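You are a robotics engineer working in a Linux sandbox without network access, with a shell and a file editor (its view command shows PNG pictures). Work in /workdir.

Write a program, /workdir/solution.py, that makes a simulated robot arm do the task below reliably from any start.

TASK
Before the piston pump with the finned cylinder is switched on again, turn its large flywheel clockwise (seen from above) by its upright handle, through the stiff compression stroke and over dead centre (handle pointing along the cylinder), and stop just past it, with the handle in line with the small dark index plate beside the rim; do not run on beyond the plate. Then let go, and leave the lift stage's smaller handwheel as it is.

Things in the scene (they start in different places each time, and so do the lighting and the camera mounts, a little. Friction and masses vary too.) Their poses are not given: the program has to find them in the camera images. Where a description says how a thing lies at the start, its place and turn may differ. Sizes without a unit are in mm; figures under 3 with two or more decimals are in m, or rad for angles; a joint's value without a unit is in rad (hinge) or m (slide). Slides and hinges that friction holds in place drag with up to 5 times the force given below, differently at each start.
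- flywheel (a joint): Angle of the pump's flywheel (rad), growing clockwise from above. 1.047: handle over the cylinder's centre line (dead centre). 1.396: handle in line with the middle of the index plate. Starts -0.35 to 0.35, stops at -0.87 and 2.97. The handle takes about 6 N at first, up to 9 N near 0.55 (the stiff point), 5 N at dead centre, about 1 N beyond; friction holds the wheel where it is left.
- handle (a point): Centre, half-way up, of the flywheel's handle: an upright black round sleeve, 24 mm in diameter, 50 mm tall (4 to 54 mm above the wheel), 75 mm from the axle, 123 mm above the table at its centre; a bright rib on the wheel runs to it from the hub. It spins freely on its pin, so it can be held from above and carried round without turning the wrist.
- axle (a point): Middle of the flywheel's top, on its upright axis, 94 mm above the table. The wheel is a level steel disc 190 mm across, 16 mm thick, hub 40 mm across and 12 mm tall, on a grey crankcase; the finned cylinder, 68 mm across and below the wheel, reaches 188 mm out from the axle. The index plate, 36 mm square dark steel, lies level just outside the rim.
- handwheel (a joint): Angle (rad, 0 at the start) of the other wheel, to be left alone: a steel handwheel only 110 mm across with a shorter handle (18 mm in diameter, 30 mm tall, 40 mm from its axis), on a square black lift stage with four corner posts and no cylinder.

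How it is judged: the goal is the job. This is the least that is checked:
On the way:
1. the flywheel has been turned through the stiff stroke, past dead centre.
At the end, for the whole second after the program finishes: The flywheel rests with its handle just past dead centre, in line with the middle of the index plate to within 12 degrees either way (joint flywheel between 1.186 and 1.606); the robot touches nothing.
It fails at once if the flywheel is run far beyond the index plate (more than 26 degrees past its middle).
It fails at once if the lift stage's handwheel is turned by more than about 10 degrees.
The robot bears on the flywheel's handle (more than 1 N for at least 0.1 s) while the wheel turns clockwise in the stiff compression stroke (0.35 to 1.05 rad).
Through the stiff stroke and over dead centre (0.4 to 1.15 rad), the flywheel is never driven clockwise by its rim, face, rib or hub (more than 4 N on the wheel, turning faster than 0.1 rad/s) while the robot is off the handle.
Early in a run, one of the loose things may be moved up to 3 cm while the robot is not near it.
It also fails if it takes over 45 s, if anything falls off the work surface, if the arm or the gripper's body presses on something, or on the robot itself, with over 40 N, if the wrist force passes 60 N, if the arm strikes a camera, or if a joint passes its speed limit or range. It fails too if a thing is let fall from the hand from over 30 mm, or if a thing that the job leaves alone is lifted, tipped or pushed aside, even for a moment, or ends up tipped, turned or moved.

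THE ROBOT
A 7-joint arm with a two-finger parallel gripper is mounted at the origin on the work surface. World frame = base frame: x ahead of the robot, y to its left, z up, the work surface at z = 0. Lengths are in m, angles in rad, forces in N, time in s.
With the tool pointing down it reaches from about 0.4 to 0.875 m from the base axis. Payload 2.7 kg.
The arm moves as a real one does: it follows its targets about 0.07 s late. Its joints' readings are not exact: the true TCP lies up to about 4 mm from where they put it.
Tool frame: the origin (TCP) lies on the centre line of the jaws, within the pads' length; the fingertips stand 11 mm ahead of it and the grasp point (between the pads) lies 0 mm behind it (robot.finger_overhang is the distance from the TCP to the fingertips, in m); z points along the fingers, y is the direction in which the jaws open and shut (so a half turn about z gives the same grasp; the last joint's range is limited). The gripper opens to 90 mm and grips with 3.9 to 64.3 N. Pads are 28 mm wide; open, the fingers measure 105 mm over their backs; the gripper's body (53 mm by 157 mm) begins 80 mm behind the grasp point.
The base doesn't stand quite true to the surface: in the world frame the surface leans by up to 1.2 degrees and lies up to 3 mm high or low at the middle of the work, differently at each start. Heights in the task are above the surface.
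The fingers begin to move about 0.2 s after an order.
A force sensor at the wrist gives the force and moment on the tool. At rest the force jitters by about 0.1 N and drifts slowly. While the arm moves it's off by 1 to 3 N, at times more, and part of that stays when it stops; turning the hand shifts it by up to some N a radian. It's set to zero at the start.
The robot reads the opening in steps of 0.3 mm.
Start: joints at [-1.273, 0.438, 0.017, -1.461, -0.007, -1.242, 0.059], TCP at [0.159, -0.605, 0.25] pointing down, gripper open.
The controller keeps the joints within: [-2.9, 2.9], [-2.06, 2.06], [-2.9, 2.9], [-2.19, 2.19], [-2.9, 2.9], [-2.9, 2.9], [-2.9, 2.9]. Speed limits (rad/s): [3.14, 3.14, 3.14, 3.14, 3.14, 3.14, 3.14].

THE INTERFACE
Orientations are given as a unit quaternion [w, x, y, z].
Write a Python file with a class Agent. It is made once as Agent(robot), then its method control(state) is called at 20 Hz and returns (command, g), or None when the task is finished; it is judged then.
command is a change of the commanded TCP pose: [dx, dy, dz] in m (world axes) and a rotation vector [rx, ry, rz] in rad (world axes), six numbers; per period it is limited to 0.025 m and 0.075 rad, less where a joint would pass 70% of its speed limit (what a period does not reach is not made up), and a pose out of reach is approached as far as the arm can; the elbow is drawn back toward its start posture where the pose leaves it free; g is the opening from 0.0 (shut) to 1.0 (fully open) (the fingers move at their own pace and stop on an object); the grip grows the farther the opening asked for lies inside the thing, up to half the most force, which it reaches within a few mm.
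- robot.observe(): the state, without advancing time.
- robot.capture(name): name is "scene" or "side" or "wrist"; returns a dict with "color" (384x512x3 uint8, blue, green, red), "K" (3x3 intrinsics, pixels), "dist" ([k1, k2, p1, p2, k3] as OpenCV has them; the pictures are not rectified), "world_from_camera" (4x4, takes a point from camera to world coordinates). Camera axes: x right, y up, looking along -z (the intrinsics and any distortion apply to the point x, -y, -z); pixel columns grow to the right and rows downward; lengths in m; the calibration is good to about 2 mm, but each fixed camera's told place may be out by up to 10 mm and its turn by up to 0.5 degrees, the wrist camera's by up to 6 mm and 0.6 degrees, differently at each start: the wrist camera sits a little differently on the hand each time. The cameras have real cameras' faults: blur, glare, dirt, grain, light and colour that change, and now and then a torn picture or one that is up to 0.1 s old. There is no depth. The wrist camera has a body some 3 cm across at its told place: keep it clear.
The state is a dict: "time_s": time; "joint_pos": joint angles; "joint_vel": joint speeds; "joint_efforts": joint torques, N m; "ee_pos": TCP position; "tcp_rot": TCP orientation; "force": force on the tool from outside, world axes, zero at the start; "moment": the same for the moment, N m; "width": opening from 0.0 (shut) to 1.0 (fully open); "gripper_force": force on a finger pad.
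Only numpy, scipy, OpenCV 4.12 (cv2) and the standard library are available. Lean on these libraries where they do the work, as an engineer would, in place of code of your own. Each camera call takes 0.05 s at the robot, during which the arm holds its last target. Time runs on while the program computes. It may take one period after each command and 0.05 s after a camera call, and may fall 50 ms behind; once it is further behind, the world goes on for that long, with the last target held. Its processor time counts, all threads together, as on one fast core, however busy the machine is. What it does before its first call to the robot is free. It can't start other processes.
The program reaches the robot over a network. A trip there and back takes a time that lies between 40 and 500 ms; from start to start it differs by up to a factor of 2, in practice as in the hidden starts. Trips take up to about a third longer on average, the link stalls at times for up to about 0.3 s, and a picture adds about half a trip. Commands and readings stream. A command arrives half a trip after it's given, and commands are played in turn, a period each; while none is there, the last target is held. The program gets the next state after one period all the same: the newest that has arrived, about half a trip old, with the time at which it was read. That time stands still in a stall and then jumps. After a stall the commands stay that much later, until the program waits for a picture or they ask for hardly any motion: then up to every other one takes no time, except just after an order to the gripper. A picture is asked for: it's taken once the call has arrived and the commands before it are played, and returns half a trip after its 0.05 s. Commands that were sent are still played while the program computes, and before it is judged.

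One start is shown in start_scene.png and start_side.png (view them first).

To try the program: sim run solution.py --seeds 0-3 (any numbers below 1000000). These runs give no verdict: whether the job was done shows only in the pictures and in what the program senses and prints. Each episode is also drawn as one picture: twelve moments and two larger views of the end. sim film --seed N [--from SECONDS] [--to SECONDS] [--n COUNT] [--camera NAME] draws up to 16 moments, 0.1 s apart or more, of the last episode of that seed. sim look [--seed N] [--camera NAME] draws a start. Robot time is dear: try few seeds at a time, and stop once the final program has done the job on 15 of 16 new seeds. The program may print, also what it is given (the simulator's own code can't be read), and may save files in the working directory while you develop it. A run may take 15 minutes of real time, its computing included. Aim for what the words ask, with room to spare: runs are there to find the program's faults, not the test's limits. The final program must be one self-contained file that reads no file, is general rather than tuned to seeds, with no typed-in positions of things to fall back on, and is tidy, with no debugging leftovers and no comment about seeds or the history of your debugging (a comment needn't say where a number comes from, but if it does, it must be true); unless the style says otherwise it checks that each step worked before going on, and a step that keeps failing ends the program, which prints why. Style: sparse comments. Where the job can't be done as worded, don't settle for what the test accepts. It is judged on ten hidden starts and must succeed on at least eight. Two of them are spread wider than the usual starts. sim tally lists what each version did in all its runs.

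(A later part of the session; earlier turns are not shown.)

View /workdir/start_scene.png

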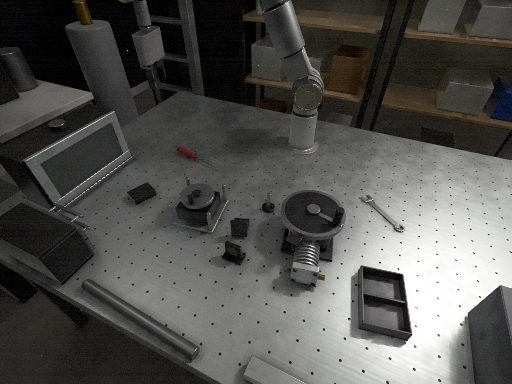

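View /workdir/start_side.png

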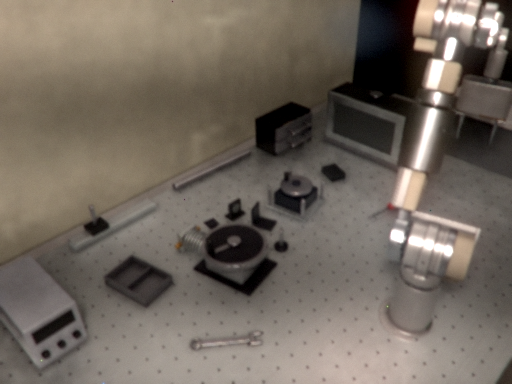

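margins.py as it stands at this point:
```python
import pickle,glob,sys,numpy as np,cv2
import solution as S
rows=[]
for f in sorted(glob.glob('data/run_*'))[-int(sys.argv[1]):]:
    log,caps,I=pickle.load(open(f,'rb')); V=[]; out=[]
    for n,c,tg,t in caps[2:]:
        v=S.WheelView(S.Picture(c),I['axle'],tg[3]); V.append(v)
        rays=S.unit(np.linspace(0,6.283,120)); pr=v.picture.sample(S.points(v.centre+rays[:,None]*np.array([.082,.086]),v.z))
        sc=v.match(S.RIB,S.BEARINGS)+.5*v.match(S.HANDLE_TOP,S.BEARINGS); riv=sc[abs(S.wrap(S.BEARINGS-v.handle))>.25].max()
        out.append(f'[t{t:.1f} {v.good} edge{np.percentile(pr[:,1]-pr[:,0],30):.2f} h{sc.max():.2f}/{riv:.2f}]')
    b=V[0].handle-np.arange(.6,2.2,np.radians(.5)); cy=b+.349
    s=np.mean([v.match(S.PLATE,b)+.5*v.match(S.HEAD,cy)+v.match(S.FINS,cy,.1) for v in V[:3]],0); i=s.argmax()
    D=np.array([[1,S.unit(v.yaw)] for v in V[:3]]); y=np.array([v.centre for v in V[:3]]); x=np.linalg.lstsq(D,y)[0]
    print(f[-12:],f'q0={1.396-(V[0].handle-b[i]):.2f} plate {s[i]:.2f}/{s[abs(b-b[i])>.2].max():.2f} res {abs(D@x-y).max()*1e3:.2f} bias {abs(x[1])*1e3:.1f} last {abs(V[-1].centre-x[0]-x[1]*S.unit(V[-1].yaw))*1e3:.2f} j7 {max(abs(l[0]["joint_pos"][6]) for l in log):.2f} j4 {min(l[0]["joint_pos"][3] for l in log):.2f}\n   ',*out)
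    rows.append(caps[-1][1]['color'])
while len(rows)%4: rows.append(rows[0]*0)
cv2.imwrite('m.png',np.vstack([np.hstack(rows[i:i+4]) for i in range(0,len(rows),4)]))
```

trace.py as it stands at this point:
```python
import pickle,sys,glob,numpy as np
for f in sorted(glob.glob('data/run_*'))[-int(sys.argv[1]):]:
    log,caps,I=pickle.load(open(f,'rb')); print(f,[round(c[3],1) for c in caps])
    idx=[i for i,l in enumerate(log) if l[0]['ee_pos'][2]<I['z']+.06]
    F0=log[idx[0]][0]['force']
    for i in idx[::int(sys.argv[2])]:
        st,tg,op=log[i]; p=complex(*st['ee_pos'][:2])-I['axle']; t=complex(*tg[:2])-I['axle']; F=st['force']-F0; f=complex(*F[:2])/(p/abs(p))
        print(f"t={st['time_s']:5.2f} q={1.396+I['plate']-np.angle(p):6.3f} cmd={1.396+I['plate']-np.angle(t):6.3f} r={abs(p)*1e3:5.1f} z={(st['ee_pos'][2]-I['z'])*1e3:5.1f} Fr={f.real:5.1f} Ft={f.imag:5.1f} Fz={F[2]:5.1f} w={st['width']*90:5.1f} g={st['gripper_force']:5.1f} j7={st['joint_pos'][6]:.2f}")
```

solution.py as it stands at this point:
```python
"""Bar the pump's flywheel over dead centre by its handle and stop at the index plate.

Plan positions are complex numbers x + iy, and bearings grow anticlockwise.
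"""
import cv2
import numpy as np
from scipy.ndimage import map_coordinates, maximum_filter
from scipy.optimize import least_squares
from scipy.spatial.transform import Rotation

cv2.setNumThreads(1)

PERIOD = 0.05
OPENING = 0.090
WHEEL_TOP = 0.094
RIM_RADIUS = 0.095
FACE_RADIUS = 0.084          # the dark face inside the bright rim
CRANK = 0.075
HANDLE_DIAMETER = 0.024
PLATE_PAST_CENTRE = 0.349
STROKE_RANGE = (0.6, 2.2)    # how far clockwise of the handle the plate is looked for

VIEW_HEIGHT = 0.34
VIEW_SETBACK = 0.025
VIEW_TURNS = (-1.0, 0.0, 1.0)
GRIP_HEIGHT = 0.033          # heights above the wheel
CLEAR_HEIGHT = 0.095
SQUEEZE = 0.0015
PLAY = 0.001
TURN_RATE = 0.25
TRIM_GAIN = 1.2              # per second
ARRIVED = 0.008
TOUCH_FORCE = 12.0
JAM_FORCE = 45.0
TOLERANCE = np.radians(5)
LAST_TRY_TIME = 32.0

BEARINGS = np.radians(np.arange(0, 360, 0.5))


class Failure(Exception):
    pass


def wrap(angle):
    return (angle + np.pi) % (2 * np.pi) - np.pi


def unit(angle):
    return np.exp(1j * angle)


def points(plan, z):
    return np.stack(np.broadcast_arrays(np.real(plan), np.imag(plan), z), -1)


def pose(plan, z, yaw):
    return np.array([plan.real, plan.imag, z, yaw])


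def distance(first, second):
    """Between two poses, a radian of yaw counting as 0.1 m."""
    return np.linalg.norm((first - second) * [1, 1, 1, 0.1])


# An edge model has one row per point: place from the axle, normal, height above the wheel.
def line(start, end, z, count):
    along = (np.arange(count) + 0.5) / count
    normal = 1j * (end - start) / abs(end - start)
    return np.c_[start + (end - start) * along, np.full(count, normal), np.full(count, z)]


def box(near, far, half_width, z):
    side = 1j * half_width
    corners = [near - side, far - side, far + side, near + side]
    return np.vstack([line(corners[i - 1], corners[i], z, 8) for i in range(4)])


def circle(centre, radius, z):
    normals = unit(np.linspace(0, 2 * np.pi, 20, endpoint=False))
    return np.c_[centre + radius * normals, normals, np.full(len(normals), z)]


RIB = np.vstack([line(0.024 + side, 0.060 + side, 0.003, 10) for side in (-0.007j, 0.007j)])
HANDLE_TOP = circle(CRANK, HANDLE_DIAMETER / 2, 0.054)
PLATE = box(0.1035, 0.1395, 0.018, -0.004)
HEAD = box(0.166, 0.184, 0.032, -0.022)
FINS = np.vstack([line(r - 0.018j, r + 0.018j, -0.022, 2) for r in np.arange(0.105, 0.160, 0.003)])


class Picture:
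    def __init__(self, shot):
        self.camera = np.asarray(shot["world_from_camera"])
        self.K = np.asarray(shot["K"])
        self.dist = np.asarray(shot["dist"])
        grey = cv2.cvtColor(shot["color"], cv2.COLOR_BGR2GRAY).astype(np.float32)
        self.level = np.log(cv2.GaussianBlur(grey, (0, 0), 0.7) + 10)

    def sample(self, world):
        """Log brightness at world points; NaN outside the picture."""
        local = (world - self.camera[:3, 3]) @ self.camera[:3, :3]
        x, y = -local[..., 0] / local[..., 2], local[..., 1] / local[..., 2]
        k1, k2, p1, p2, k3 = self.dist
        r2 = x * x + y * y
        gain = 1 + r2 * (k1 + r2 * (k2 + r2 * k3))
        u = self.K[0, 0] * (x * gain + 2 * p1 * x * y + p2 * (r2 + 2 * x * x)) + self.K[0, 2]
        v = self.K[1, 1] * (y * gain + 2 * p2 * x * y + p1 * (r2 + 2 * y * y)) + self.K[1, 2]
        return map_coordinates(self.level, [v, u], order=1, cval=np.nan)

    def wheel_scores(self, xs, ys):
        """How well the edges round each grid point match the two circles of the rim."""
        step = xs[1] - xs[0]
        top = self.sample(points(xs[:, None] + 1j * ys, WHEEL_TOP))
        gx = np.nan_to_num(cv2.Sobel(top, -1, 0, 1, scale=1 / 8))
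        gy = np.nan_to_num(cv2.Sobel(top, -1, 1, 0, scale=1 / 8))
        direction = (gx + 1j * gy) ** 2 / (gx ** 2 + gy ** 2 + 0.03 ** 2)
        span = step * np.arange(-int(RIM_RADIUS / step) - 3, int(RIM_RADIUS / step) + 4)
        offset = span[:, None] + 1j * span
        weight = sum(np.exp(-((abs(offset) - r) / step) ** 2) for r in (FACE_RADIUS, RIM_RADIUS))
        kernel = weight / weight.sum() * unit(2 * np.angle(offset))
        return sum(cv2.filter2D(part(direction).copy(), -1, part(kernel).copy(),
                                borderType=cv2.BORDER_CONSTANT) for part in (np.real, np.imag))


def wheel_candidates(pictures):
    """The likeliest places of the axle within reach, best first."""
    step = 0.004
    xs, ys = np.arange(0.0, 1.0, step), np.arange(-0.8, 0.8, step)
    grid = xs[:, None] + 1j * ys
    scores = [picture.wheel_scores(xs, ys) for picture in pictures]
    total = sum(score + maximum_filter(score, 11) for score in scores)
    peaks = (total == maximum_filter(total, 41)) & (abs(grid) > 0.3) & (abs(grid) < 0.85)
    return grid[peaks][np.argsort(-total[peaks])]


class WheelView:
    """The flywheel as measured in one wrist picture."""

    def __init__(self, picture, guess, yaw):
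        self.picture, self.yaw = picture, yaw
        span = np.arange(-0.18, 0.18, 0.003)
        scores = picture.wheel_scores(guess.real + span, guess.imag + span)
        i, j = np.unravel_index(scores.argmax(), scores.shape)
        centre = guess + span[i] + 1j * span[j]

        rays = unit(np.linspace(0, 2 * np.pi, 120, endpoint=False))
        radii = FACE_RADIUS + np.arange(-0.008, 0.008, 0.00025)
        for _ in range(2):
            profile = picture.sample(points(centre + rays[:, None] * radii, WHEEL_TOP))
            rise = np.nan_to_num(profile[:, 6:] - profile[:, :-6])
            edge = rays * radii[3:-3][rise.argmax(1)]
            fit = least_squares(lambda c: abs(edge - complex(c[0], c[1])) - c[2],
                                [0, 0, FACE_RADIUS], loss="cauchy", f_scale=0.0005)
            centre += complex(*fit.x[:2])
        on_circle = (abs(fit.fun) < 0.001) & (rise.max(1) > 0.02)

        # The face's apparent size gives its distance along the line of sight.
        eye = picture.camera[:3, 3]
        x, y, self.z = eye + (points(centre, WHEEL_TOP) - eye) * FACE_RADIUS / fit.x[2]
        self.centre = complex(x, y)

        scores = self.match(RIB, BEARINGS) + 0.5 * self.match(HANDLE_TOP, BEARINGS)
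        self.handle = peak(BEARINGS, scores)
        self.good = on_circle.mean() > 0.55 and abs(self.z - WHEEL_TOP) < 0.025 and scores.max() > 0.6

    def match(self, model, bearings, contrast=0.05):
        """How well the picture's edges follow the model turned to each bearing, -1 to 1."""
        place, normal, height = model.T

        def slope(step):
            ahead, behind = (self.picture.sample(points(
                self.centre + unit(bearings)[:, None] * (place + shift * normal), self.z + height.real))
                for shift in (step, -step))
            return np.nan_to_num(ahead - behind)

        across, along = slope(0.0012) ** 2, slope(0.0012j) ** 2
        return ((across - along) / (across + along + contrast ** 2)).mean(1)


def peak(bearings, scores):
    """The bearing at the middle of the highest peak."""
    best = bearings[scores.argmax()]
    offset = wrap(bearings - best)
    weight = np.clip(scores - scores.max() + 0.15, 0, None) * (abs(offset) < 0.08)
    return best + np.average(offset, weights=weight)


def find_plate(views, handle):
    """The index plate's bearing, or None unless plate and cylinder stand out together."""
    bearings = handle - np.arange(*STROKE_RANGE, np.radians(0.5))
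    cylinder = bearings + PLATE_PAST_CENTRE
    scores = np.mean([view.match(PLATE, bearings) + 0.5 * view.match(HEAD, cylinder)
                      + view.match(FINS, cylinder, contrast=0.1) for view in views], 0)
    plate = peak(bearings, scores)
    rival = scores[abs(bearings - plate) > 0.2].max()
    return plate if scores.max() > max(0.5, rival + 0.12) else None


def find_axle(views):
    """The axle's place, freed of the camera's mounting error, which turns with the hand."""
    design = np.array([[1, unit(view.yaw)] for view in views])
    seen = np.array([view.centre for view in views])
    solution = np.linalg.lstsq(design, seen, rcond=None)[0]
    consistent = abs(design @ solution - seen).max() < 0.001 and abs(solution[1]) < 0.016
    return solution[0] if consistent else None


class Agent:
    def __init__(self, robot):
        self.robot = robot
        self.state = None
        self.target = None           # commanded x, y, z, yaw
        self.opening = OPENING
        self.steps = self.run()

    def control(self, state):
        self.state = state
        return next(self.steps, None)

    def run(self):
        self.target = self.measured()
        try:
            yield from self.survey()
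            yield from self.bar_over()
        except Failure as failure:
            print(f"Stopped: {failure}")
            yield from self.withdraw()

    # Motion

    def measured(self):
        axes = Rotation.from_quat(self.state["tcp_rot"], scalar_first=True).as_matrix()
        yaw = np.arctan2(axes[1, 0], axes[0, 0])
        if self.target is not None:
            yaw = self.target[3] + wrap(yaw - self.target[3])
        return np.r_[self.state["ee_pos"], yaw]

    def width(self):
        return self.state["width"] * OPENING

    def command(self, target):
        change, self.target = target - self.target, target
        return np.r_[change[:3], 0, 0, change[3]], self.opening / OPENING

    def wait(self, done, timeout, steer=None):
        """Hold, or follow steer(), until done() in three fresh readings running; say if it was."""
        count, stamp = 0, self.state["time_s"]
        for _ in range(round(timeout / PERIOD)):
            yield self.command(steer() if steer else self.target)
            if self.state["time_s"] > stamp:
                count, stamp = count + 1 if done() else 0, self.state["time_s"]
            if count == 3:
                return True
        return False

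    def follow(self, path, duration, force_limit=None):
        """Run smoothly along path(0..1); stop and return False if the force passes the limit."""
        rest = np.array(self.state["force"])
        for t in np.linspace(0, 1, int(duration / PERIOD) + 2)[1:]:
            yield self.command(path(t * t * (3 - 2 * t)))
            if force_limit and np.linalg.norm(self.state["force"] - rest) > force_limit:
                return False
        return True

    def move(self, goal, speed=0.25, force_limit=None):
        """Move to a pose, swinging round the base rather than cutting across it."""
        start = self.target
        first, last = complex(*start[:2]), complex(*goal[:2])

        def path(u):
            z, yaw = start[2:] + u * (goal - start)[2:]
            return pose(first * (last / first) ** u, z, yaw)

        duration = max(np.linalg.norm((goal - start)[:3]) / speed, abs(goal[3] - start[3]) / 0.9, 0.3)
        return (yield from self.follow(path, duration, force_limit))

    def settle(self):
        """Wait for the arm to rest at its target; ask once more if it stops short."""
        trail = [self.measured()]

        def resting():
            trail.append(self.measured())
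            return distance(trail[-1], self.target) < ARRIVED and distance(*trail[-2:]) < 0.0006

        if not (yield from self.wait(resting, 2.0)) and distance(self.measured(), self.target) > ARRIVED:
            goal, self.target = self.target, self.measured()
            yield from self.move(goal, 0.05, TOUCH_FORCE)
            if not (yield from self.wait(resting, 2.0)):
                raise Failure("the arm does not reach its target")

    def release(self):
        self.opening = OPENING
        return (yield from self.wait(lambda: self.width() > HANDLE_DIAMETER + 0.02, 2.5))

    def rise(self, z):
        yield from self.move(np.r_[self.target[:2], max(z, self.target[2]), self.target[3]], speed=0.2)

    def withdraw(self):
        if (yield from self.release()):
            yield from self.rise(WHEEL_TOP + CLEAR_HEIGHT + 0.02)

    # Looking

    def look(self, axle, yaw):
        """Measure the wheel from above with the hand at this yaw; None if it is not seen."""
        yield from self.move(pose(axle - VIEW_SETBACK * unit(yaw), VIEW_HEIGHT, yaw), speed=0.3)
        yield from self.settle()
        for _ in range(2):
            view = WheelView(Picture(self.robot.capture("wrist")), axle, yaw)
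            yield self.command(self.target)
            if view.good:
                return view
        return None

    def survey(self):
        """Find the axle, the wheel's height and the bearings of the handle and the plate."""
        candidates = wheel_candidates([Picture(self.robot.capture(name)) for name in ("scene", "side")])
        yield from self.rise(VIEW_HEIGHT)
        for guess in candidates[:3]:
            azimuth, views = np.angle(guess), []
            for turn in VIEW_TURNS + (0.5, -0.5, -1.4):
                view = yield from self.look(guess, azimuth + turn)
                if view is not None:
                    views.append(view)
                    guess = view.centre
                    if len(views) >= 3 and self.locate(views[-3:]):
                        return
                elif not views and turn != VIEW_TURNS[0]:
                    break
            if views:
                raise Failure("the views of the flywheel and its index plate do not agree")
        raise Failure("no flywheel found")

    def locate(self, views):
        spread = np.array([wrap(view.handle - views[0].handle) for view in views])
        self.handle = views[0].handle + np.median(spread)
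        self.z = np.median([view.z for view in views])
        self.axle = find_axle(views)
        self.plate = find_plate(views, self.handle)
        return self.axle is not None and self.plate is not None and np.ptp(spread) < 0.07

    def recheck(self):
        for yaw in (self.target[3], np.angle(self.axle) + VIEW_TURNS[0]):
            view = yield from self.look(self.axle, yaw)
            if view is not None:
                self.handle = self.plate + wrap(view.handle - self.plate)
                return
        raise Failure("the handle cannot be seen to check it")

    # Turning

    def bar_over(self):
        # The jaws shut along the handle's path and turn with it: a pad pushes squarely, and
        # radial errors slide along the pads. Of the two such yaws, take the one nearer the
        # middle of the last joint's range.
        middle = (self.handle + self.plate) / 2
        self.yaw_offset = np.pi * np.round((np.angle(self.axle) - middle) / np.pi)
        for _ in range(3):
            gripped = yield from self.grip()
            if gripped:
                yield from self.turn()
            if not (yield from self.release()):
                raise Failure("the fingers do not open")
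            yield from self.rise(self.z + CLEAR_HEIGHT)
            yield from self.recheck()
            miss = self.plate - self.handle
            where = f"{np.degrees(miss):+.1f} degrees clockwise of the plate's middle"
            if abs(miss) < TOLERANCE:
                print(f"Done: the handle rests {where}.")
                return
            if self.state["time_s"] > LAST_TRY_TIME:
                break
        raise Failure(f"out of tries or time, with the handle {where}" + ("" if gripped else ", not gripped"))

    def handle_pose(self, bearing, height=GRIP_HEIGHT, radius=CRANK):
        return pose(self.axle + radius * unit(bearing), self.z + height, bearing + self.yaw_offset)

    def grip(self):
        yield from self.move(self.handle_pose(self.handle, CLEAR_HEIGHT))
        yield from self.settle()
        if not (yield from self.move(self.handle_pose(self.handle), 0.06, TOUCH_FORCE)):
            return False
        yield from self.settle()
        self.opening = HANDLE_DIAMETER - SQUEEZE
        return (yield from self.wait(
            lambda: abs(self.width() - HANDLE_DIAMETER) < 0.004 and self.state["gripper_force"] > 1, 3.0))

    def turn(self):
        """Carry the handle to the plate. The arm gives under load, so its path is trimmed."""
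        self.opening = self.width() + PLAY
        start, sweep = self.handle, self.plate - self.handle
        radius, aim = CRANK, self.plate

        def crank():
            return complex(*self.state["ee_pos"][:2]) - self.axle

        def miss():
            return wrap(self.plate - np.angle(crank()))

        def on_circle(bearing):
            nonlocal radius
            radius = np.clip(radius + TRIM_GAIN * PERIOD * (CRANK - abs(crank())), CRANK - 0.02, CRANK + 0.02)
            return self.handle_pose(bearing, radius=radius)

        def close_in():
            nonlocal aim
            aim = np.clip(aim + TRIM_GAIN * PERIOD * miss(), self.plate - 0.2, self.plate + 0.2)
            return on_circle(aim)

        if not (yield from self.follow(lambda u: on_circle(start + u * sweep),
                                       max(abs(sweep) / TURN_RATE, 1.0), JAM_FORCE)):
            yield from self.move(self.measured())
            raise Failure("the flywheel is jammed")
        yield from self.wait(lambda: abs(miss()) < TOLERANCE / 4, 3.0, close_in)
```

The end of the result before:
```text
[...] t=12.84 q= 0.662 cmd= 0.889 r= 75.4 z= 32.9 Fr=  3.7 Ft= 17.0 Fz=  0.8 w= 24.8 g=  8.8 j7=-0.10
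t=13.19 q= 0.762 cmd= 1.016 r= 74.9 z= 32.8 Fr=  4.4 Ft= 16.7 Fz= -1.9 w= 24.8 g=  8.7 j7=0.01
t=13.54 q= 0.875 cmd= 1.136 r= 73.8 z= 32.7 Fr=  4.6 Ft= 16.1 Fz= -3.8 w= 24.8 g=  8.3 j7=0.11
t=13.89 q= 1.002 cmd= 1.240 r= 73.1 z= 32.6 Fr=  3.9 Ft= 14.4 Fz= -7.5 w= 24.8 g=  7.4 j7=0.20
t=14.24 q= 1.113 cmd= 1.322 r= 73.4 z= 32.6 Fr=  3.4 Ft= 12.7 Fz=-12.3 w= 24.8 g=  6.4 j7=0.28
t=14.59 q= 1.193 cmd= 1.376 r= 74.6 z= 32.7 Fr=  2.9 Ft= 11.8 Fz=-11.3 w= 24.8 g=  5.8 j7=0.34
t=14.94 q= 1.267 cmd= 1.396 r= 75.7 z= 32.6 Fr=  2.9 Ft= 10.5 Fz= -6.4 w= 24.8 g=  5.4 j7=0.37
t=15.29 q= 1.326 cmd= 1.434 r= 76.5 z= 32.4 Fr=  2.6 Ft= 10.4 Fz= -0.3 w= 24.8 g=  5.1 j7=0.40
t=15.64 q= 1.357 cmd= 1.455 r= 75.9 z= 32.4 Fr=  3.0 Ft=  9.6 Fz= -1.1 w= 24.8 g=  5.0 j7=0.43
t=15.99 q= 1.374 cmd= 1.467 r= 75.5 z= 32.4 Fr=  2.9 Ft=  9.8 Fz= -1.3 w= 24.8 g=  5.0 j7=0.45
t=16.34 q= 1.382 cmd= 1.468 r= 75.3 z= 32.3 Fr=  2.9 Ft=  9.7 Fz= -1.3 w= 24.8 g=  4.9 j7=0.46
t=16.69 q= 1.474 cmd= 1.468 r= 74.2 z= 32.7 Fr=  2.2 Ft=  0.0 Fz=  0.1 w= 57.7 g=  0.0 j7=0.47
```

```bash
cd /workdir; cat solution.py tail.txt > dev.py; cat >> dev.py <<'E'
    def grip(s):
        if not hasattr(s,'faulted'):
            s.faulted=True; s.yaw_offset-=np.pi; s.handle-=1.4
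        ok=yield from super().grip(); print('grip',ok,round(s.state['time_s'],1)); return ok
E
sim run dev.py --seeds 1; python3 margins.py 1; cat solution.py | sed -n 185,400p
```

```text
seed 1: ran (32.2 s)
  peaks (forces smoothed over 0.04 s; joint_speed as a share of its limit): {'wrist_N': 9.74, 'joint_speed': 0.43}
  printed:
    grip False 15.3
    grip True 21.8
    Done: the handle rests -0.3 degrees clockwise of the plate's middle.
    data/run_1799221757157352750.pkl {'axle': (0.4794-0.1239j), 'z': 0.0933, 'handle': 0.1409, 'plate': 0.1352, 'yaw_offset': -3.1416} 7 pictures
seed 1 drawn, picture: /workdir/pics/film_21_1.png
1 run
57352750.pkl q0=-0.32 plate 1.35/0.39 res 0.06 bias 6.5 last 0.57 j7 2.78 j4 -2.02
    [t3.2 True edge0.63 h1.22/0.29] [t4.9 True edge0.60 h1.21/0.22] [t6.6 True edge0.61 h1.30/0.23] [t17.3 True edge0.62 h1.23/0.18] [t30.7 True edge0.61 h1.17/0.20]
    return best + np.average(offset, weights=weight)


def find_plate(views, handle):
    """The index plate's bearing, or None unless plate and cylinder stand out together."""
    bearings = handle - np.arange(*STROKE_RANGE, np.radians(0.5))
    cylinder = bearings + PLATE_PAST_CENTRE
    scores = np.mean([view.match(PLATE, bearings) + 0.5 * view.match(HEAD, cylinder)
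                      + view.match(FINS, cylinder, contrast=0.1) for view in views], 0)
    plate = peak(bearings, scores)
    rival = scores[abs(bearings - plate) > 0.2].max()
    return plate if scores.max() > max(0.5, rival + 0.12) else None


def find_axle(views):
    """The axle's place, freed of the camera's mounting error, which turns with the hand."""
    design = np.array([[1, unit(view.yaw)] for view in views])
    seen = np.array([view.centre for view in views])
    solution = np.linalg.lstsq(design, seen, rcond=None)[0]
    consistent = abs(design @ solution - seen).max() < 0.001 and abs(solution[1]) < 0.016
    return solution[0] if consistent else None


class Agent:
    def __init__(self, robot):
        self.robot = robot
        self.state = None
        self.target = None           # commanded x, y, z, yaw
        self.opening = OPENING
        self.steps = self.run()

    def control(self, state):
        self.state = state
        return next(self.steps, None)

    def run(self):
        self.target = self.measured()
        try:
            yield from self.survey()
            yield from self.bar_over()
        except Failure as failure:
            print(f"Stopped: {failure}")
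            yield from self.withdraw()

    # Motion

    def measured(self):
        axes = Rotation.from_quat(self.state["tcp_rot"], scalar_first=True).as_matrix()
        yaw = np.arctan2(axes[1, 0], axes[0, 0])
        if self.target is not None:
            yaw = self.target[3] + wrap(yaw - self.target[3])
        return np.r_[self.state["ee_pos"], yaw]

    def width(self):
        return self.state["width"] * OPENING

    def command(self, target):
        change, self.target = target - self.target, target
        return np.r_[change[:3], 0, 0, change[3]], self.opening / OPENING

    def wait(self, done, timeout, steer=None):
        """Hold, or follow steer(), until done() in three fresh readings running; say if it was."""
        count, stamp = 0, self.state["time_s"]
        for _ in range(round(timeout / PERIOD)):
            yield self.command(steer() if steer else self.target)
            if self.state["time_s"] > stamp:
                count, stamp = count + 1 if done() else 0, self.state["time_s"]
            if count == 3:
                return True
        return False

    def follow(self, path, duration, force_limit=None):
        """Run smoothly along path(0..1); stop and return False if the force passes the limit."""
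        rest = np.array(self.state["force"])
        for t in np.linspace(0, 1, int(duration / PERIOD) + 2)[1:]:
            yield self.command(path(t * t * (3 - 2 * t)))
            if force_limit and np.linalg.norm(self.state["force"] - rest) > force_limit:
                return False
        return True

    def move(self, goal, speed=0.25, force_limit=None):
        """Move to a pose, swinging round the base rather than cutting across it."""
        start = self.target
        first, last = complex(*start[:2]), complex(*goal[:2])

        def path(u):
            z, yaw = start[2:] + u * (goal - start)[2:]
            return pose(first * (last / first) ** u, z, yaw)

        duration = max(np.linalg.norm((goal - start)[:3]) / speed, abs(goal[3] - start[3]) / 0.9, 0.3)
        return (yield from self.follow(path, duration, force_limit))

    def settle(self):
        """Wait for the arm to rest at its target; ask once more if it stops short."""
        trail = [self.measured()]

        def resting():
            trail.append(self.measured())
            return distance(trail[-1], self.target) < ARRIVED and distance(*trail[-2:]) < 0.0006

        if not (yield from self.wait(resting, 2.0)) and distance(self.measured(), self.target) > ARRIVED:
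            goal, self.target = self.target, self.measured()
            yield from self.move(goal, 0.05, TOUCH_FORCE)
            if not (yield from self.wait(resting, 2.0)):
                raise Failure("the arm does not reach its target")

    def release(self):
        self.opening = OPENING
        return (yield from self.wait(lambda: self.width() > HANDLE_DIAMETER + 0.02, 2.5))

    def rise(self, z):
        yield from self.move(np.r_[self.target[:2], max(z, self.target[2]), self.target[3]], speed=0.2)

    def withdraw(self):
        if (yield from self.release()):
            yield from self.rise(WHEEL_TOP + CLEAR_HEIGHT + 0.02)

    # Looking

    def look(self, axle, yaw):
        """Measure the wheel from above with the hand at this yaw; None if it is not seen."""
        yield from self.move(pose(axle - VIEW_SETBACK * unit(yaw), VIEW_HEIGHT, yaw), speed=0.3)
        yield from self.settle()
        for _ in range(2):
            view = WheelView(Picture(self.robot.capture("wrist")), axle, yaw)
            yield self.command(self.target)
            if view.good:
                return view
        return None

    def survey(self):
        """Find the axle, the wheel's height and the bearings of the handle and the plate."""
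        candidates = wheel_candidates([Picture(self.robot.capture(name)) for name in ("scene", "side")])
        yield from self.rise(VIEW_HEIGHT)
        for guess in candidates[:3]:
            azimuth, views = np.angle(guess), []
            for turn in VIEW_TURNS + (0.5, -0.5, -1.4):
                view = yield from self.look(guess, azimuth + turn)
                if view is not None:
                    views.append(view)
                    guess = view.centre
                    if len(views) >= 3 and self.locate(views[-3:]):
                        return
                elif not views and turn != VIEW_TURNS[0]:
                    break
            if views:
                raise Failure("the views of the flywheel and its index plate do not agree")
        raise Failure("no flywheel found")

    def locate(self, views):
        spread = np.array([wrap(view.handle - views[0].handle) for view in views])
        self.handle = views[0].handle + np.median(spread)
        self.z = np.median([view.z for view in views])
        self.axle = find_axle(views)
        self.plate = find_plate(views, self.handle)
        return self.axle is not None and self.plate is not None and np.ptp(spread) < 0.07

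    def recheck(self):
        for yaw in (self.target[3], np.angle(self.axle) + VIEW_TURNS[0]):
            view = yield from self.look(self.axle, yaw)
            if view is not None:
                self.handle = self.plate + wrap(view.handle - self.plate)
                return
        raise Failure("the handle cannot be seen to check it")

    # Turning

    def bar_over(self):
        # The jaws shut along the handle's path and turn with it: a pad pushes squarely, and
        # radial errors slide along the pads. Of the two such yaws, take the one nearer the
        # middle of the last joint's range.
        middle = (self.handle + self.plate) / 2
        self.yaw_offset = np.pi * np.round((np.angle(self.axle) - middle) / np.pi)
        for _ in range(3):
            gripped = yield from self.grip()
            if gripped:
                yield from self.turn()
            if not (yield from self.release()):
                raise Failure("the fingers do not open")
            yield from self.rise(self.z + CLEAR_HEIGHT)
            yield from self.recheck()
            miss = self.plate - self.handle
            where = f"{np.degrees(miss):+.1f} degrees clockwise of the plate's middle"
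            if abs(miss) < TOLERANCE:
                print(f"Done: the handle rests {where}.")
                return
            if self.state["time_s"] > LAST_TRY_TIME:
                break
        raise Failure(f"out of tries or time, with the handle {where}" + ("" if gripped else ", not gripped"))

    def handle_pose(self, bearing, height=GRIP_HEIGHT, radius=CRANK):
        return pose(self.axle + radius * unit(bearing), self.z + height, bearing + self.yaw_offset)

    def grip(self):
        yield from self.move(self.handle_pose(self.handle, CLEAR_HEIGHT))
        yield from self.settle()
        if not (yield from self.move(self.handle_pose(self.handle), 0.06, TOUCH_FORCE)):
            return False
        yield from self.settle()
        self.opening = HANDLE_DIAMETER - SQUEEZE
        return (yield from self.wait(
            lambda: abs(self.width() - HANDLE_DIAMETER) < 0.004 and self.state["gripper_force"] > 1, 3.0))

    def turn(self):
        """Carry the handle to the plate. The arm gives under load, so its path is trimmed."""
        self.opening = self.width() + PLAY
        start, sweep = self.handle, self.plate - self.handle
        radius, aim = CRANK, self.plate

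        def crank():
            return complex(*self.state["ee_pos"][:2]) - self.axle

        def miss():
            return wrap(self.plate - np.angle(crank()))

        def on_circle(bearing):
```

```bash
cd /workdir; python3 - <<'E'
s=open('solution.py').read()
s=s.replace('''        self.opening = OPENING
        self.steps''','''        self.opening = OPENING
        self.axle = self.z = self.handle = self.plate = self.yaw_offset = None
        self.steps''')
open('solution.py','w').write(s)
E
cat > stress.py <<'E'
import pickle,glob,numpy as np,cv2,collections
import solution as S
rng=np.random.default_rng(0); yy,xx=np.mgrid[:384,:512]
def glare(im):
    c=rng.uniform([150,30],[360,230]); return im+(rng.uniform(150,400)*np.exp(-((xx-c[0])**2+(yy-c[1])**2)/2/rng.uniform(30,70)**2))[...,None]
def tear(im):
    r=rng.integers(30,250); im=im.copy(); im[r:]=np.roll(im[r:],rng.integers(-15,15),1); return im
F=dict(glare=glare,tear=tear,blur=lambda im:cv2.GaussianBlur(im,(0,0),2.0),dark=lambda im:im*.35+rng.normal(0,5,im.shape))
res=collections.defaultdict(list)
for f in sorted(glob.glob('data/run_*'))[2:12]:
    log,caps,I=pickle.load(open(f,'rb'))
    def est(fn,which):
        V=[S.WheelView(S.Picture(dict(c,color=np.clip(fn(c['color'].astype('f4')),0,255).astype('u1') if i in which else c['color'])),I['axle'],tg[3]) for i,(n,c,tg,t) in enumerate(caps[2:5])]
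        a=S.Agent(None); return a if all(v.good for v in V) and a.locate(V) else None
    ref=est(None,())
    for k,fn in F.items():
        for rep in range(1 if k in('blur','dark') else 4):
            a=est(fn,(rep%3,) if k=='tear' else (0,1,2))
            res[k].append([np.nan]*4 if a is None else [abs(a.axle-ref.axle)*1e3,abs(a.z-ref.z)*1e3,np.degrees(abs(S.wrap(a.handle-ref.handle))),np.degrees(abs(S.wrap(a.plate-ref.plate)))])
for k,v in res.items():
    v=np.array(v); print(k,'rejected',np.isnan(v[:,0]).sum(),'of',len(v),'worst accepted (axle mm, z mm, handle deg, plate deg)',np.round(np.nanmax(v,0),1))
E
python3 stress.py
```

```text
glare rejected 19 of 40 worst accepted (axle mm, z mm, handle deg, plate deg) [0.4 0.7 0.4 0.3]
tear rejected 25 of 40 worst accepted (axle mm, z mm, handle deg, plate deg) [1.2 0.3 0.1 0.1]
blur rejected 0 of 10 worst accepted (axle mm, z mm, handle deg, plate deg) [0.2 2.9 1.3 0.8]
dark rejected 0 of 10 worst accepted (axle mm, z mm, handle deg, plate deg) [0.1 0.3 0.5 0.2]
```

```bash
cd /workdir; python3 - <<'E'
s=open('solution.py').read()
s=s.replace('''        yield from self.move(pose(axle - VIEW_SETBACK * unit(yaw), VIEW_HEIGHT, yaw), speed=0.3)
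        yield from self.settle()
        for _ in range(2):
''','''        for side in VIEW_SIDESTEPS:
            place = axle + complex(-VIEW_SETBACK, side) * unit(yaw)
            yield from self.move(pose(place, VIEW_HEIGHT, yaw), speed=0.3)
            yield from self.settle()
''')
s=s.replace("VIEW_TURNS = (-1.0, 0.0, 1.0)\n","VIEW_SIDESTEPS = (0.0, 0.07, -0.07)  # stepping aside moves glare off the wheel\nVIEW_TURNS = (-1.0, 0.0, 1.0)\n")
open('solution.py','w').write(s)
E
cat solution.py tail.txt > dev.py; cat >> dev.py <<'E'
_init=WheelView.__init__; _n=[0]
def _faulty(s,*a):
    _init(s,*a); _n[0]+=1; print('view',_n[0],s.good,np.round(s.centre,4),round(s.z,4),round(np.degrees(s.handle),1))
    if _n[0] in (1,3,4,7): s.good=False
WheelView.__init__=_faulty
E
sim run dev.py --seeds 6
```

```text
seed 6: ran (28.77 s)
  peaks (forces smoothed over 0.04 s; joint_speed as a share of its limit): {'wrist_N': 13.15, 'joint_speed': 0.45}
  printed:
    view 1 True (0.4424+0.2518j) 0.0996 73.4
    view 2 True (0.4423+0.2513j) 0.0996 74.0
    view 3 True (0.4425+0.2502j) 0.0995 73.6
    view 4 True (0.4428+0.2492j) 0.0986 74.0
    view 5 True (0.4426+0.2508j) 0.1006 73.2
    view 6 True (0.444+0.2493j) 0.099 74.0
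    view 7 True (0.4424+0.2516j) 0.0994 337.4
    view 8 True (0.4423+0.251j) 0.0995 338.7
    Done: the handle rests +0.8 degrees clockwise of the plate's middle.
    data/run_1799221835175410069.pkl {'axle': (0.4438+0.2511j), 'z': 0.0996, 'handle': -0.3726, 'plate': -0.3581, 'yaw_offset': 0.0} 10 pictures
seed 6 drawn, picture: /workdir/pics/film_22_6.png
1 run
```

```bash
cd /workdir; sim run solution.py --seeds 1000-1007
```

```text
seed 1000: ran (20.07 s)
  peaks (forces smoothed over 0.04 s; joint_speed as a share of its limit): {'wrist_N': 16.17, 'joint_speed': 0.41}
  printed:
    Done: the handle rests -0.6 degrees clockwise of the plate's middle.
seed 1001: ran (22.55 s)
  peaks (forces smoothed over 0.04 s; joint_speed as a share of its limit): {'wrist_N': 18.18, 'joint_speed': 0.43}
  printed:
    Done: the handle rests -1.4 degrees clockwise of the plate's middle.
seed 1002: ran (19.82 s)
  peaks (forces smoothed over 0.04 s; joint_speed as a share of its limit): {'wrist_N': 12.45, 'joint_speed': 0.43}
  printed:
    Done: the handle rests +0.6 degrees clockwise of the plate's middle.
seed 1003: ran (23.22 s)
  peaks (forces smoothed over 0.04 s; joint_speed as a share of its limit): {'wrist_N': 20.37, 'joint_speed': 0.43}
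  printed:
    Done: the handle rests -1.4 degrees clockwise of the plate's middle.
seed 1004: ran (21.1 s)
  peaks (forces smoothed over 0.04 s; joint_speed as a share of its limit): {'wrist_N': 10.25, 'joint_speed': 0.43}
  printed:
    Done: the handle rests +1.5 degrees clockwise of the plate's middle.
seed 1005: ran (24.26 s)
  peaks (forces smoothed over 0.04 s; joint_speed as a share of its limit): {'wrist_N': 21.72, 'joint_speed': 0.43}
  printed:
    Done: the handle rests -0.8 degrees clockwise of the plate's middle.
seed 1006: ran (20.39 s)
  peaks (forces smoothed over 0.04 s; joint_speed as a share of its limit): {'wrist_N': 11.58, 'joint_speed': 0.44}
  printed:
    Done: the handle rests +1.1 degrees clockwise of the plate's middle.
seed 1007: ran (21.61 s)
  peaks (forces smoothed over 0.04 s; joint_speed as a share of its limit): {'wrist_N': 14.17, 'joint_speed': 0.42}
  printed:
    Done: the handle rests -0.1 degrees clockwise of the plate's middle.
seed 1000 drawn, picture: /workdir/pics/film_30_1000.png
seed 1001 drawn, picture: /workdir/pics/film_30_1001.png
seed 1002 drawn, picture: /workdir/pics/film_30_1002.png
seed 1003 drawn, picture: /workdir/pics/film_30_1003.png
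seed 1004 drawn, picture: /workdir/pics/film_30_1004.png
seed 1005 drawn, picture: /workdir/pics/film_30_1005.png
seed 1006 drawn, picture: /workdir/pics/film_30_1006.png
seed 1007 drawn, picture: /workdir/pics/film_30_1007.png
8 run
```

```bash
cd /workdir; sim run solution.py --seeds 1008-1015 | grep -v drawn; python3 -c "
import cv2,numpy as np,glob
f=sorted(glob.glob('pics/film_*_10??.png'),key=lambda s:s[-8:]); im=[cv2.imread(x) for x in f]; print(len(f))
w=[cv2.resize(i[675:,:600],(480,364)) for i in im]
cv2.imwrite('m.png',np.vstack([np.hstack(w[i:i+4]) for i in range(0,16,4)]))
w=[np.hstack([cv2.resize(t[70:190,60:240],(270,180),interpolation=cv2.INTER_CUBIC) for t in (i[:225,:300],i[450:675,900:])]) for i in im]
cv2.imwrite('m2.png',np.vstack([np.hstack(w[i:i+3]) if i<15 else np.hstack([w[15],0*w[0],0*w[0]]) for i in range(0,16,3)]))"; sim tally
```

View /workdir/m.png

View /workdir/m2.png

```text
seed 1008: ran (21.87 s)
  peaks (forces smoothed over 0.04 s; joint_speed as a share of its limit): {'wrist_N': 22.54, 'joint_speed': 0.42}
  printed:
    Done: the handle rests -0.8 degrees clockwise of the plate's middle.
seed 1009: ran (22.06 s)
  peaks (forces smoothed over 0.04 s; joint_speed as a share of its limit): {'wrist_N': 14.91, 'joint_speed': 0.44}
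  printed:
    Done: the handle rests -0.2 degrees clockwise of the plate's middle.
seed 1010: ran (19.91 s)
  peaks (forces smoothed over 0.04 s; joint_speed as a share of its limit): {'wrist_N': 13.76, 'joint_speed': 0.42}
  printed:
    Done: the handle rests -0.2 degrees clockwise of the plate's middle.
seed 1011: ran (20.18 s)
  peaks (forces smoothed over 0.04 s; joint_speed as a share of its limit): {'wrist_N': 18.3, 'joint_speed': 0.43}
  printed:
    Done: the handle rests -0.9 degrees clockwise of the plate's middle.
seed 1012: ran (20.87 s)
  peaks (forces smoothed over 0.04 s; joint_speed as a share of its limit): {'wrist_N': 20.54, 'joint_speed': 0.43}
  printed:
    Done: the handle rests -0.6 degrees clockwise of the plate's middle.
seed 1013: ran (21.62 s)
  peaks (forces smoothed over 0.04 s; joint_speed as a share of its limit): {'wrist_N': 18.24, 'joint_speed': 0.42}
  printed:
    Done: the handle rests -0.1 degrees clockwise of the plate's middle.
seed 1014: ran (21.02 s)
  peaks (forces smoothed over 0.04 s; joint_speed as a share of its limit): {'wrist_N': 21.06, 'joint_speed': 0.43}
  printed:
    Done: the handle rests -1.0 degrees clockwise of the plate's middle.
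seed 1015: ran (21.95 s)
  peaks (forces smoothed over 0.04 s; joint_speed as a share of its limit): {'wrist_N': 20.91, 'joint_speed': 0.43}
  printed:
    Done: the handle rests +0.4 degrees clockwise of the plate's middle.
8 run
16
version 1, probe.py: 1 runs, on seeds 0; peak wrist force 1 N, highest fall 0 mm, largest shift of a thing to be left alone 0 mm
version 2, probe2.py: 4 runs, on seeds 1,6,16,27; peak wrist force 3 N, highest fall 0 mm, largest shift of a thing to be left alone 0 mm
version 3, dev.py: 2 runs, on seeds 0-1; peak wrist force 28 N, highest fall 0 mm, largest shift of a thing to be left alone 0 mm
version 4, dev.py: 2 runs, on seeds 0-1; peak wrist force 21 N, highest fall 0 mm, largest shift of a thing to be left alone 0 mm
version 5, dev.py: 8 runs, on seeds 2-4,11,19,25,27,29; peak wrist force 23 N, highest fall 0 mm, largest shift of a thing to be left alone 0 mm
version 6, dev.py: 3 runs, on seeds 3,19,27; peak wrist force 22 N, highest fall 0 mm, largest shift of a thing to be left alone 0 mm
version 7, dev.py: 1 runs, on seeds 1; peak wrist force 10 N, highest fall 0 mm, largest shift of a thing to be left alone 0 mm
version 8, dev.py: 1 runs, on seeds 6; peak wrist force 13 N, highest fall 0 mm, largest shift of a thing to be left alone 0 mm
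version 9, solution.py as it stands: 16 runs, on seeds 1000-1015; peak wrist force 22 N, highest fall 0 mm, largest shift of a thing to be left alone 0 mm
```

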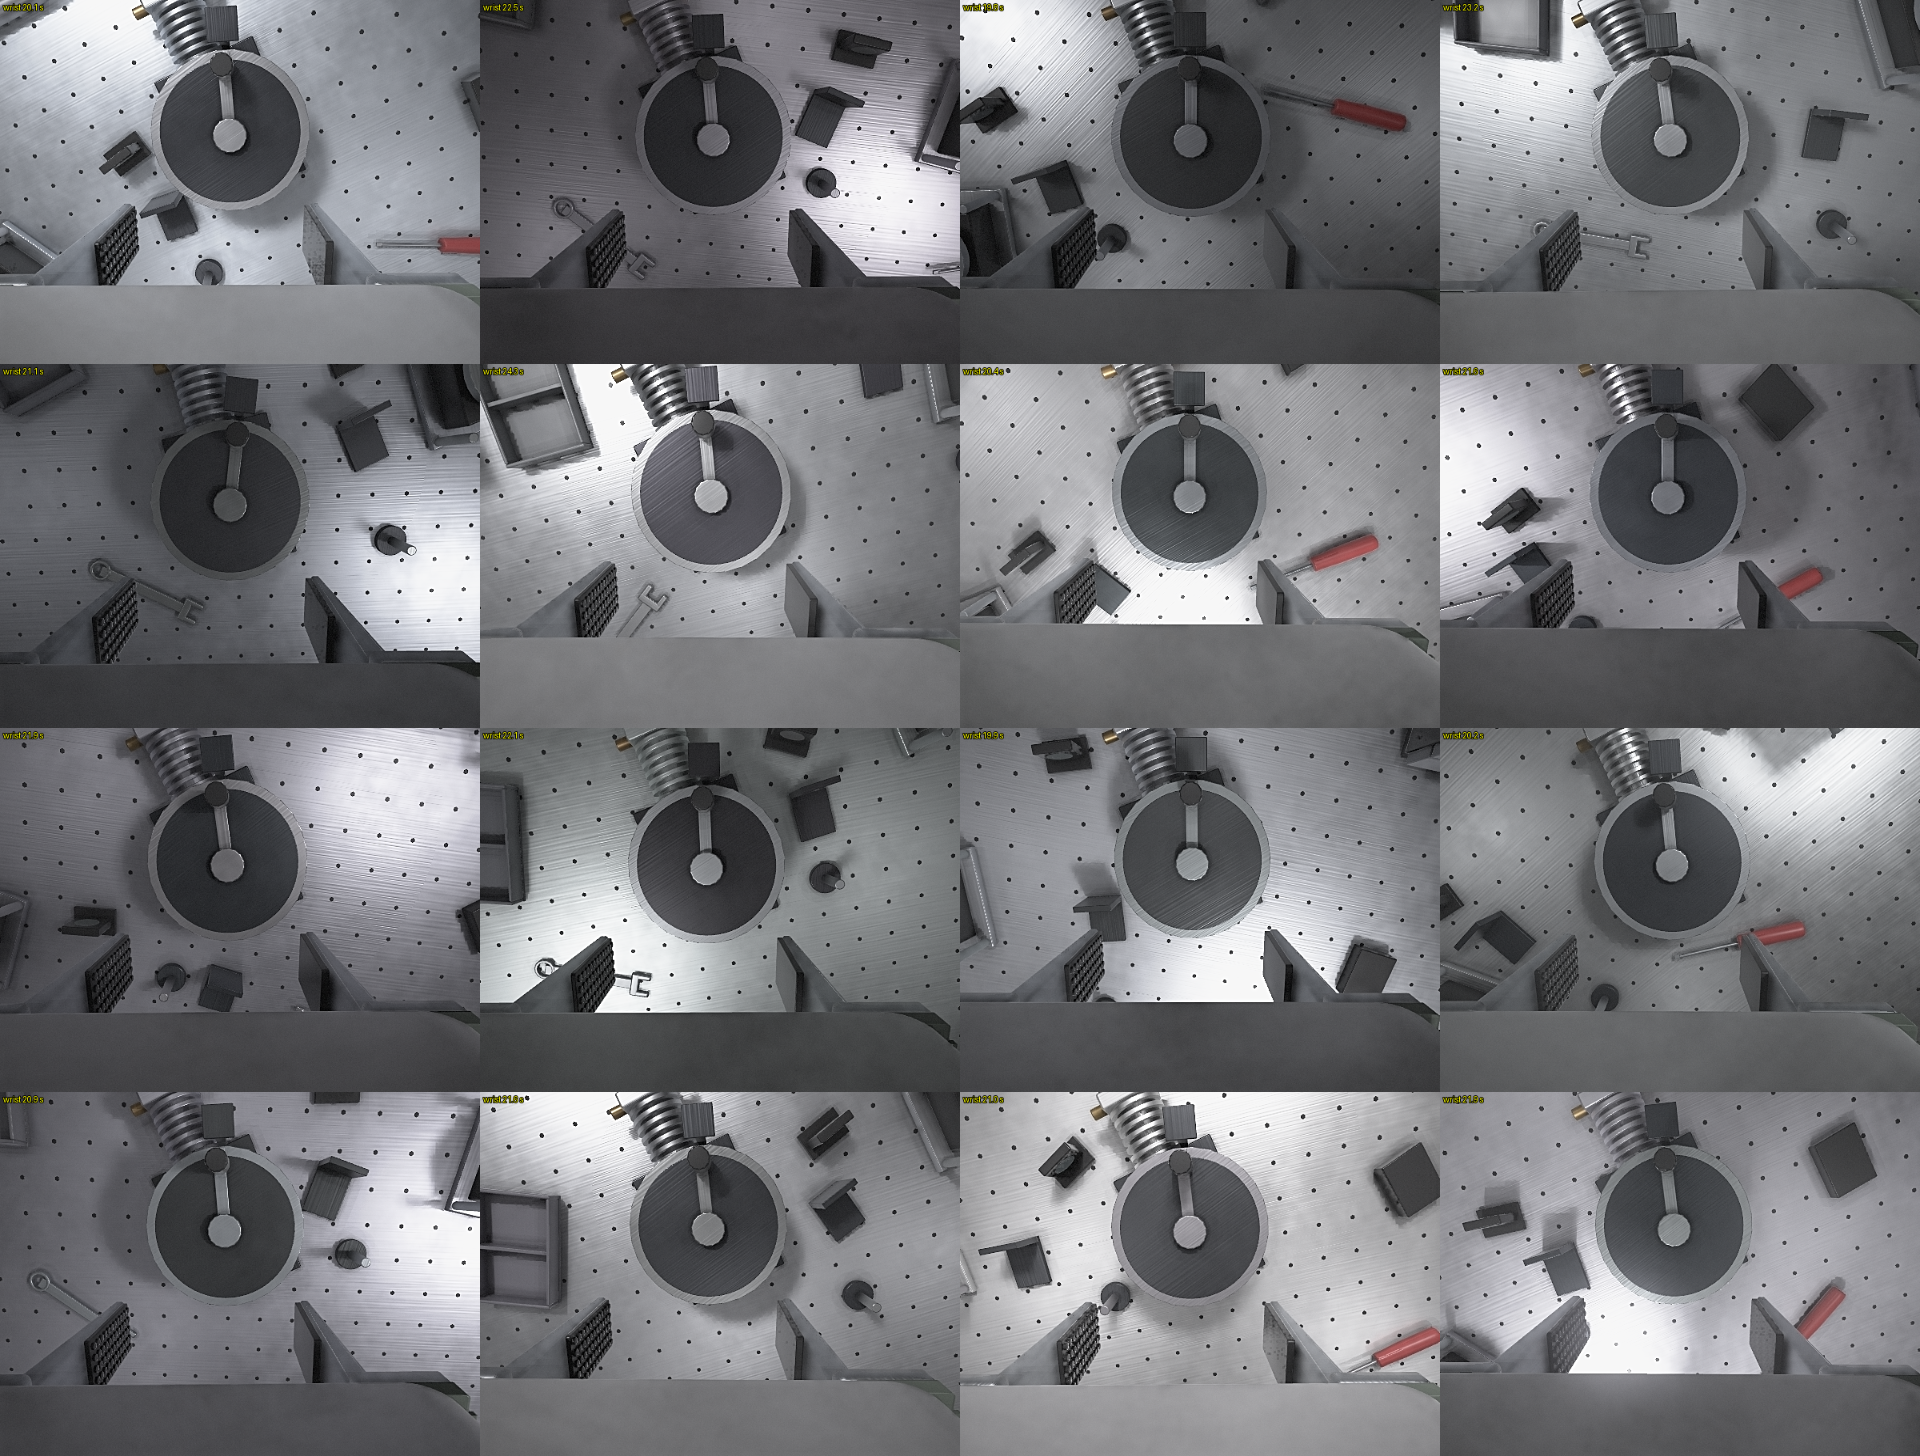

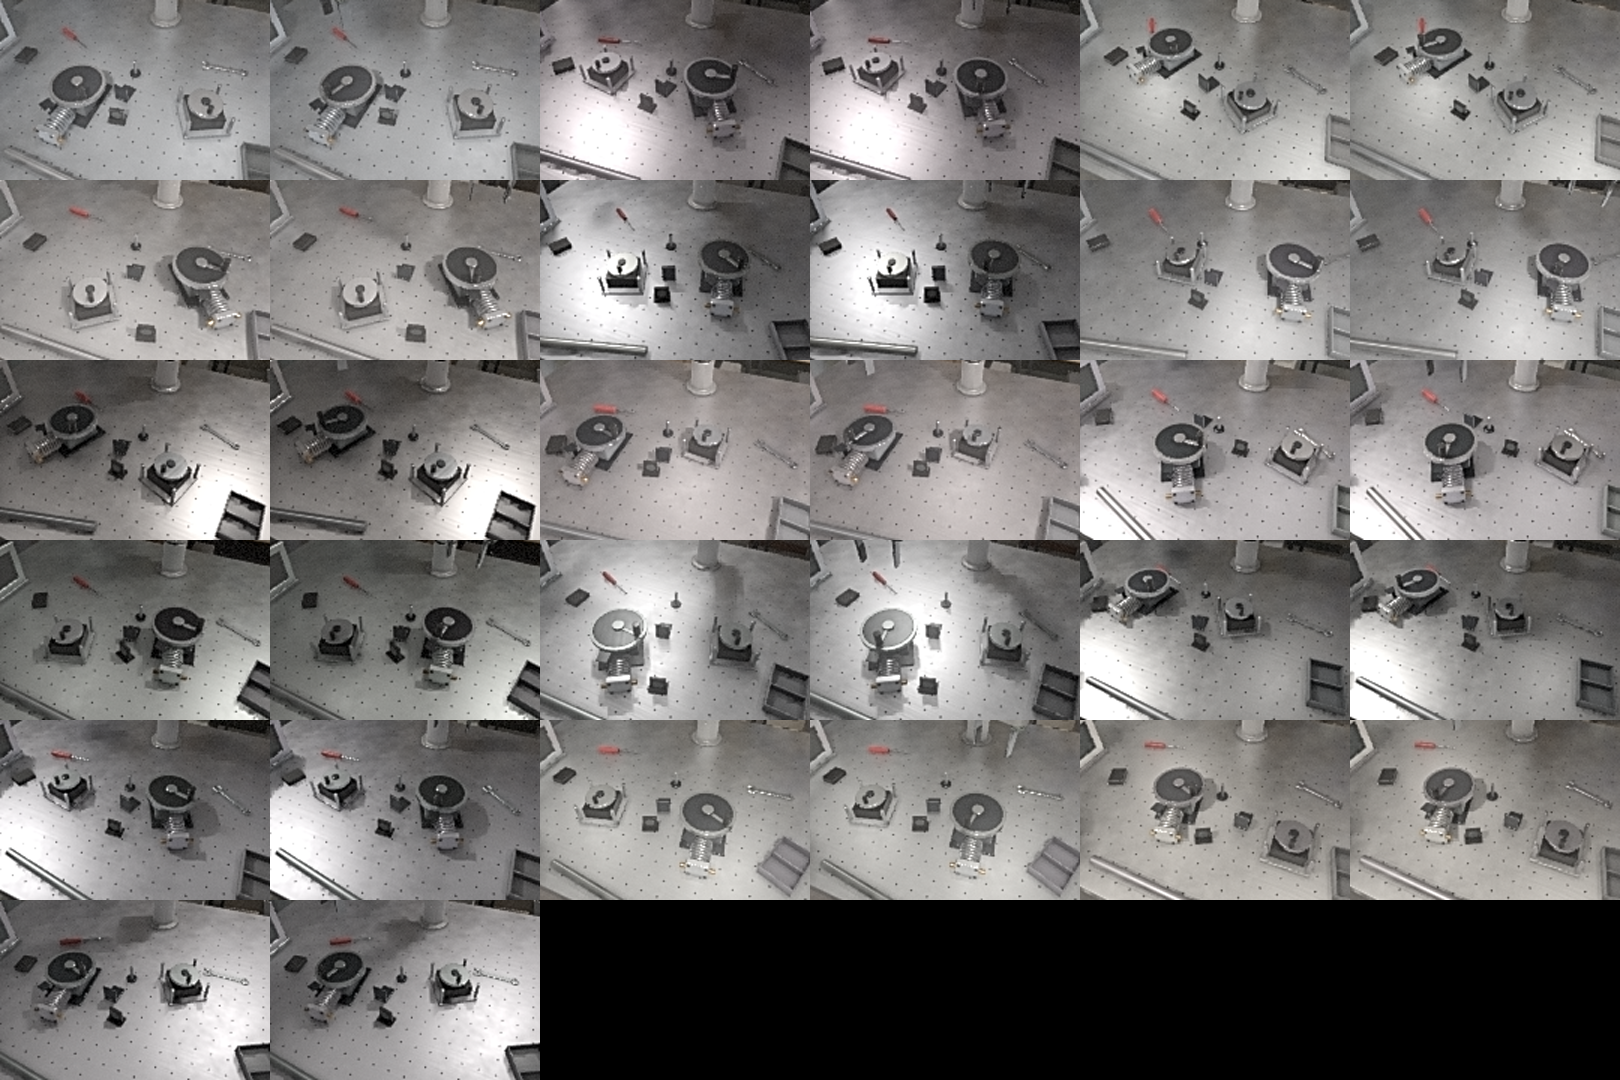

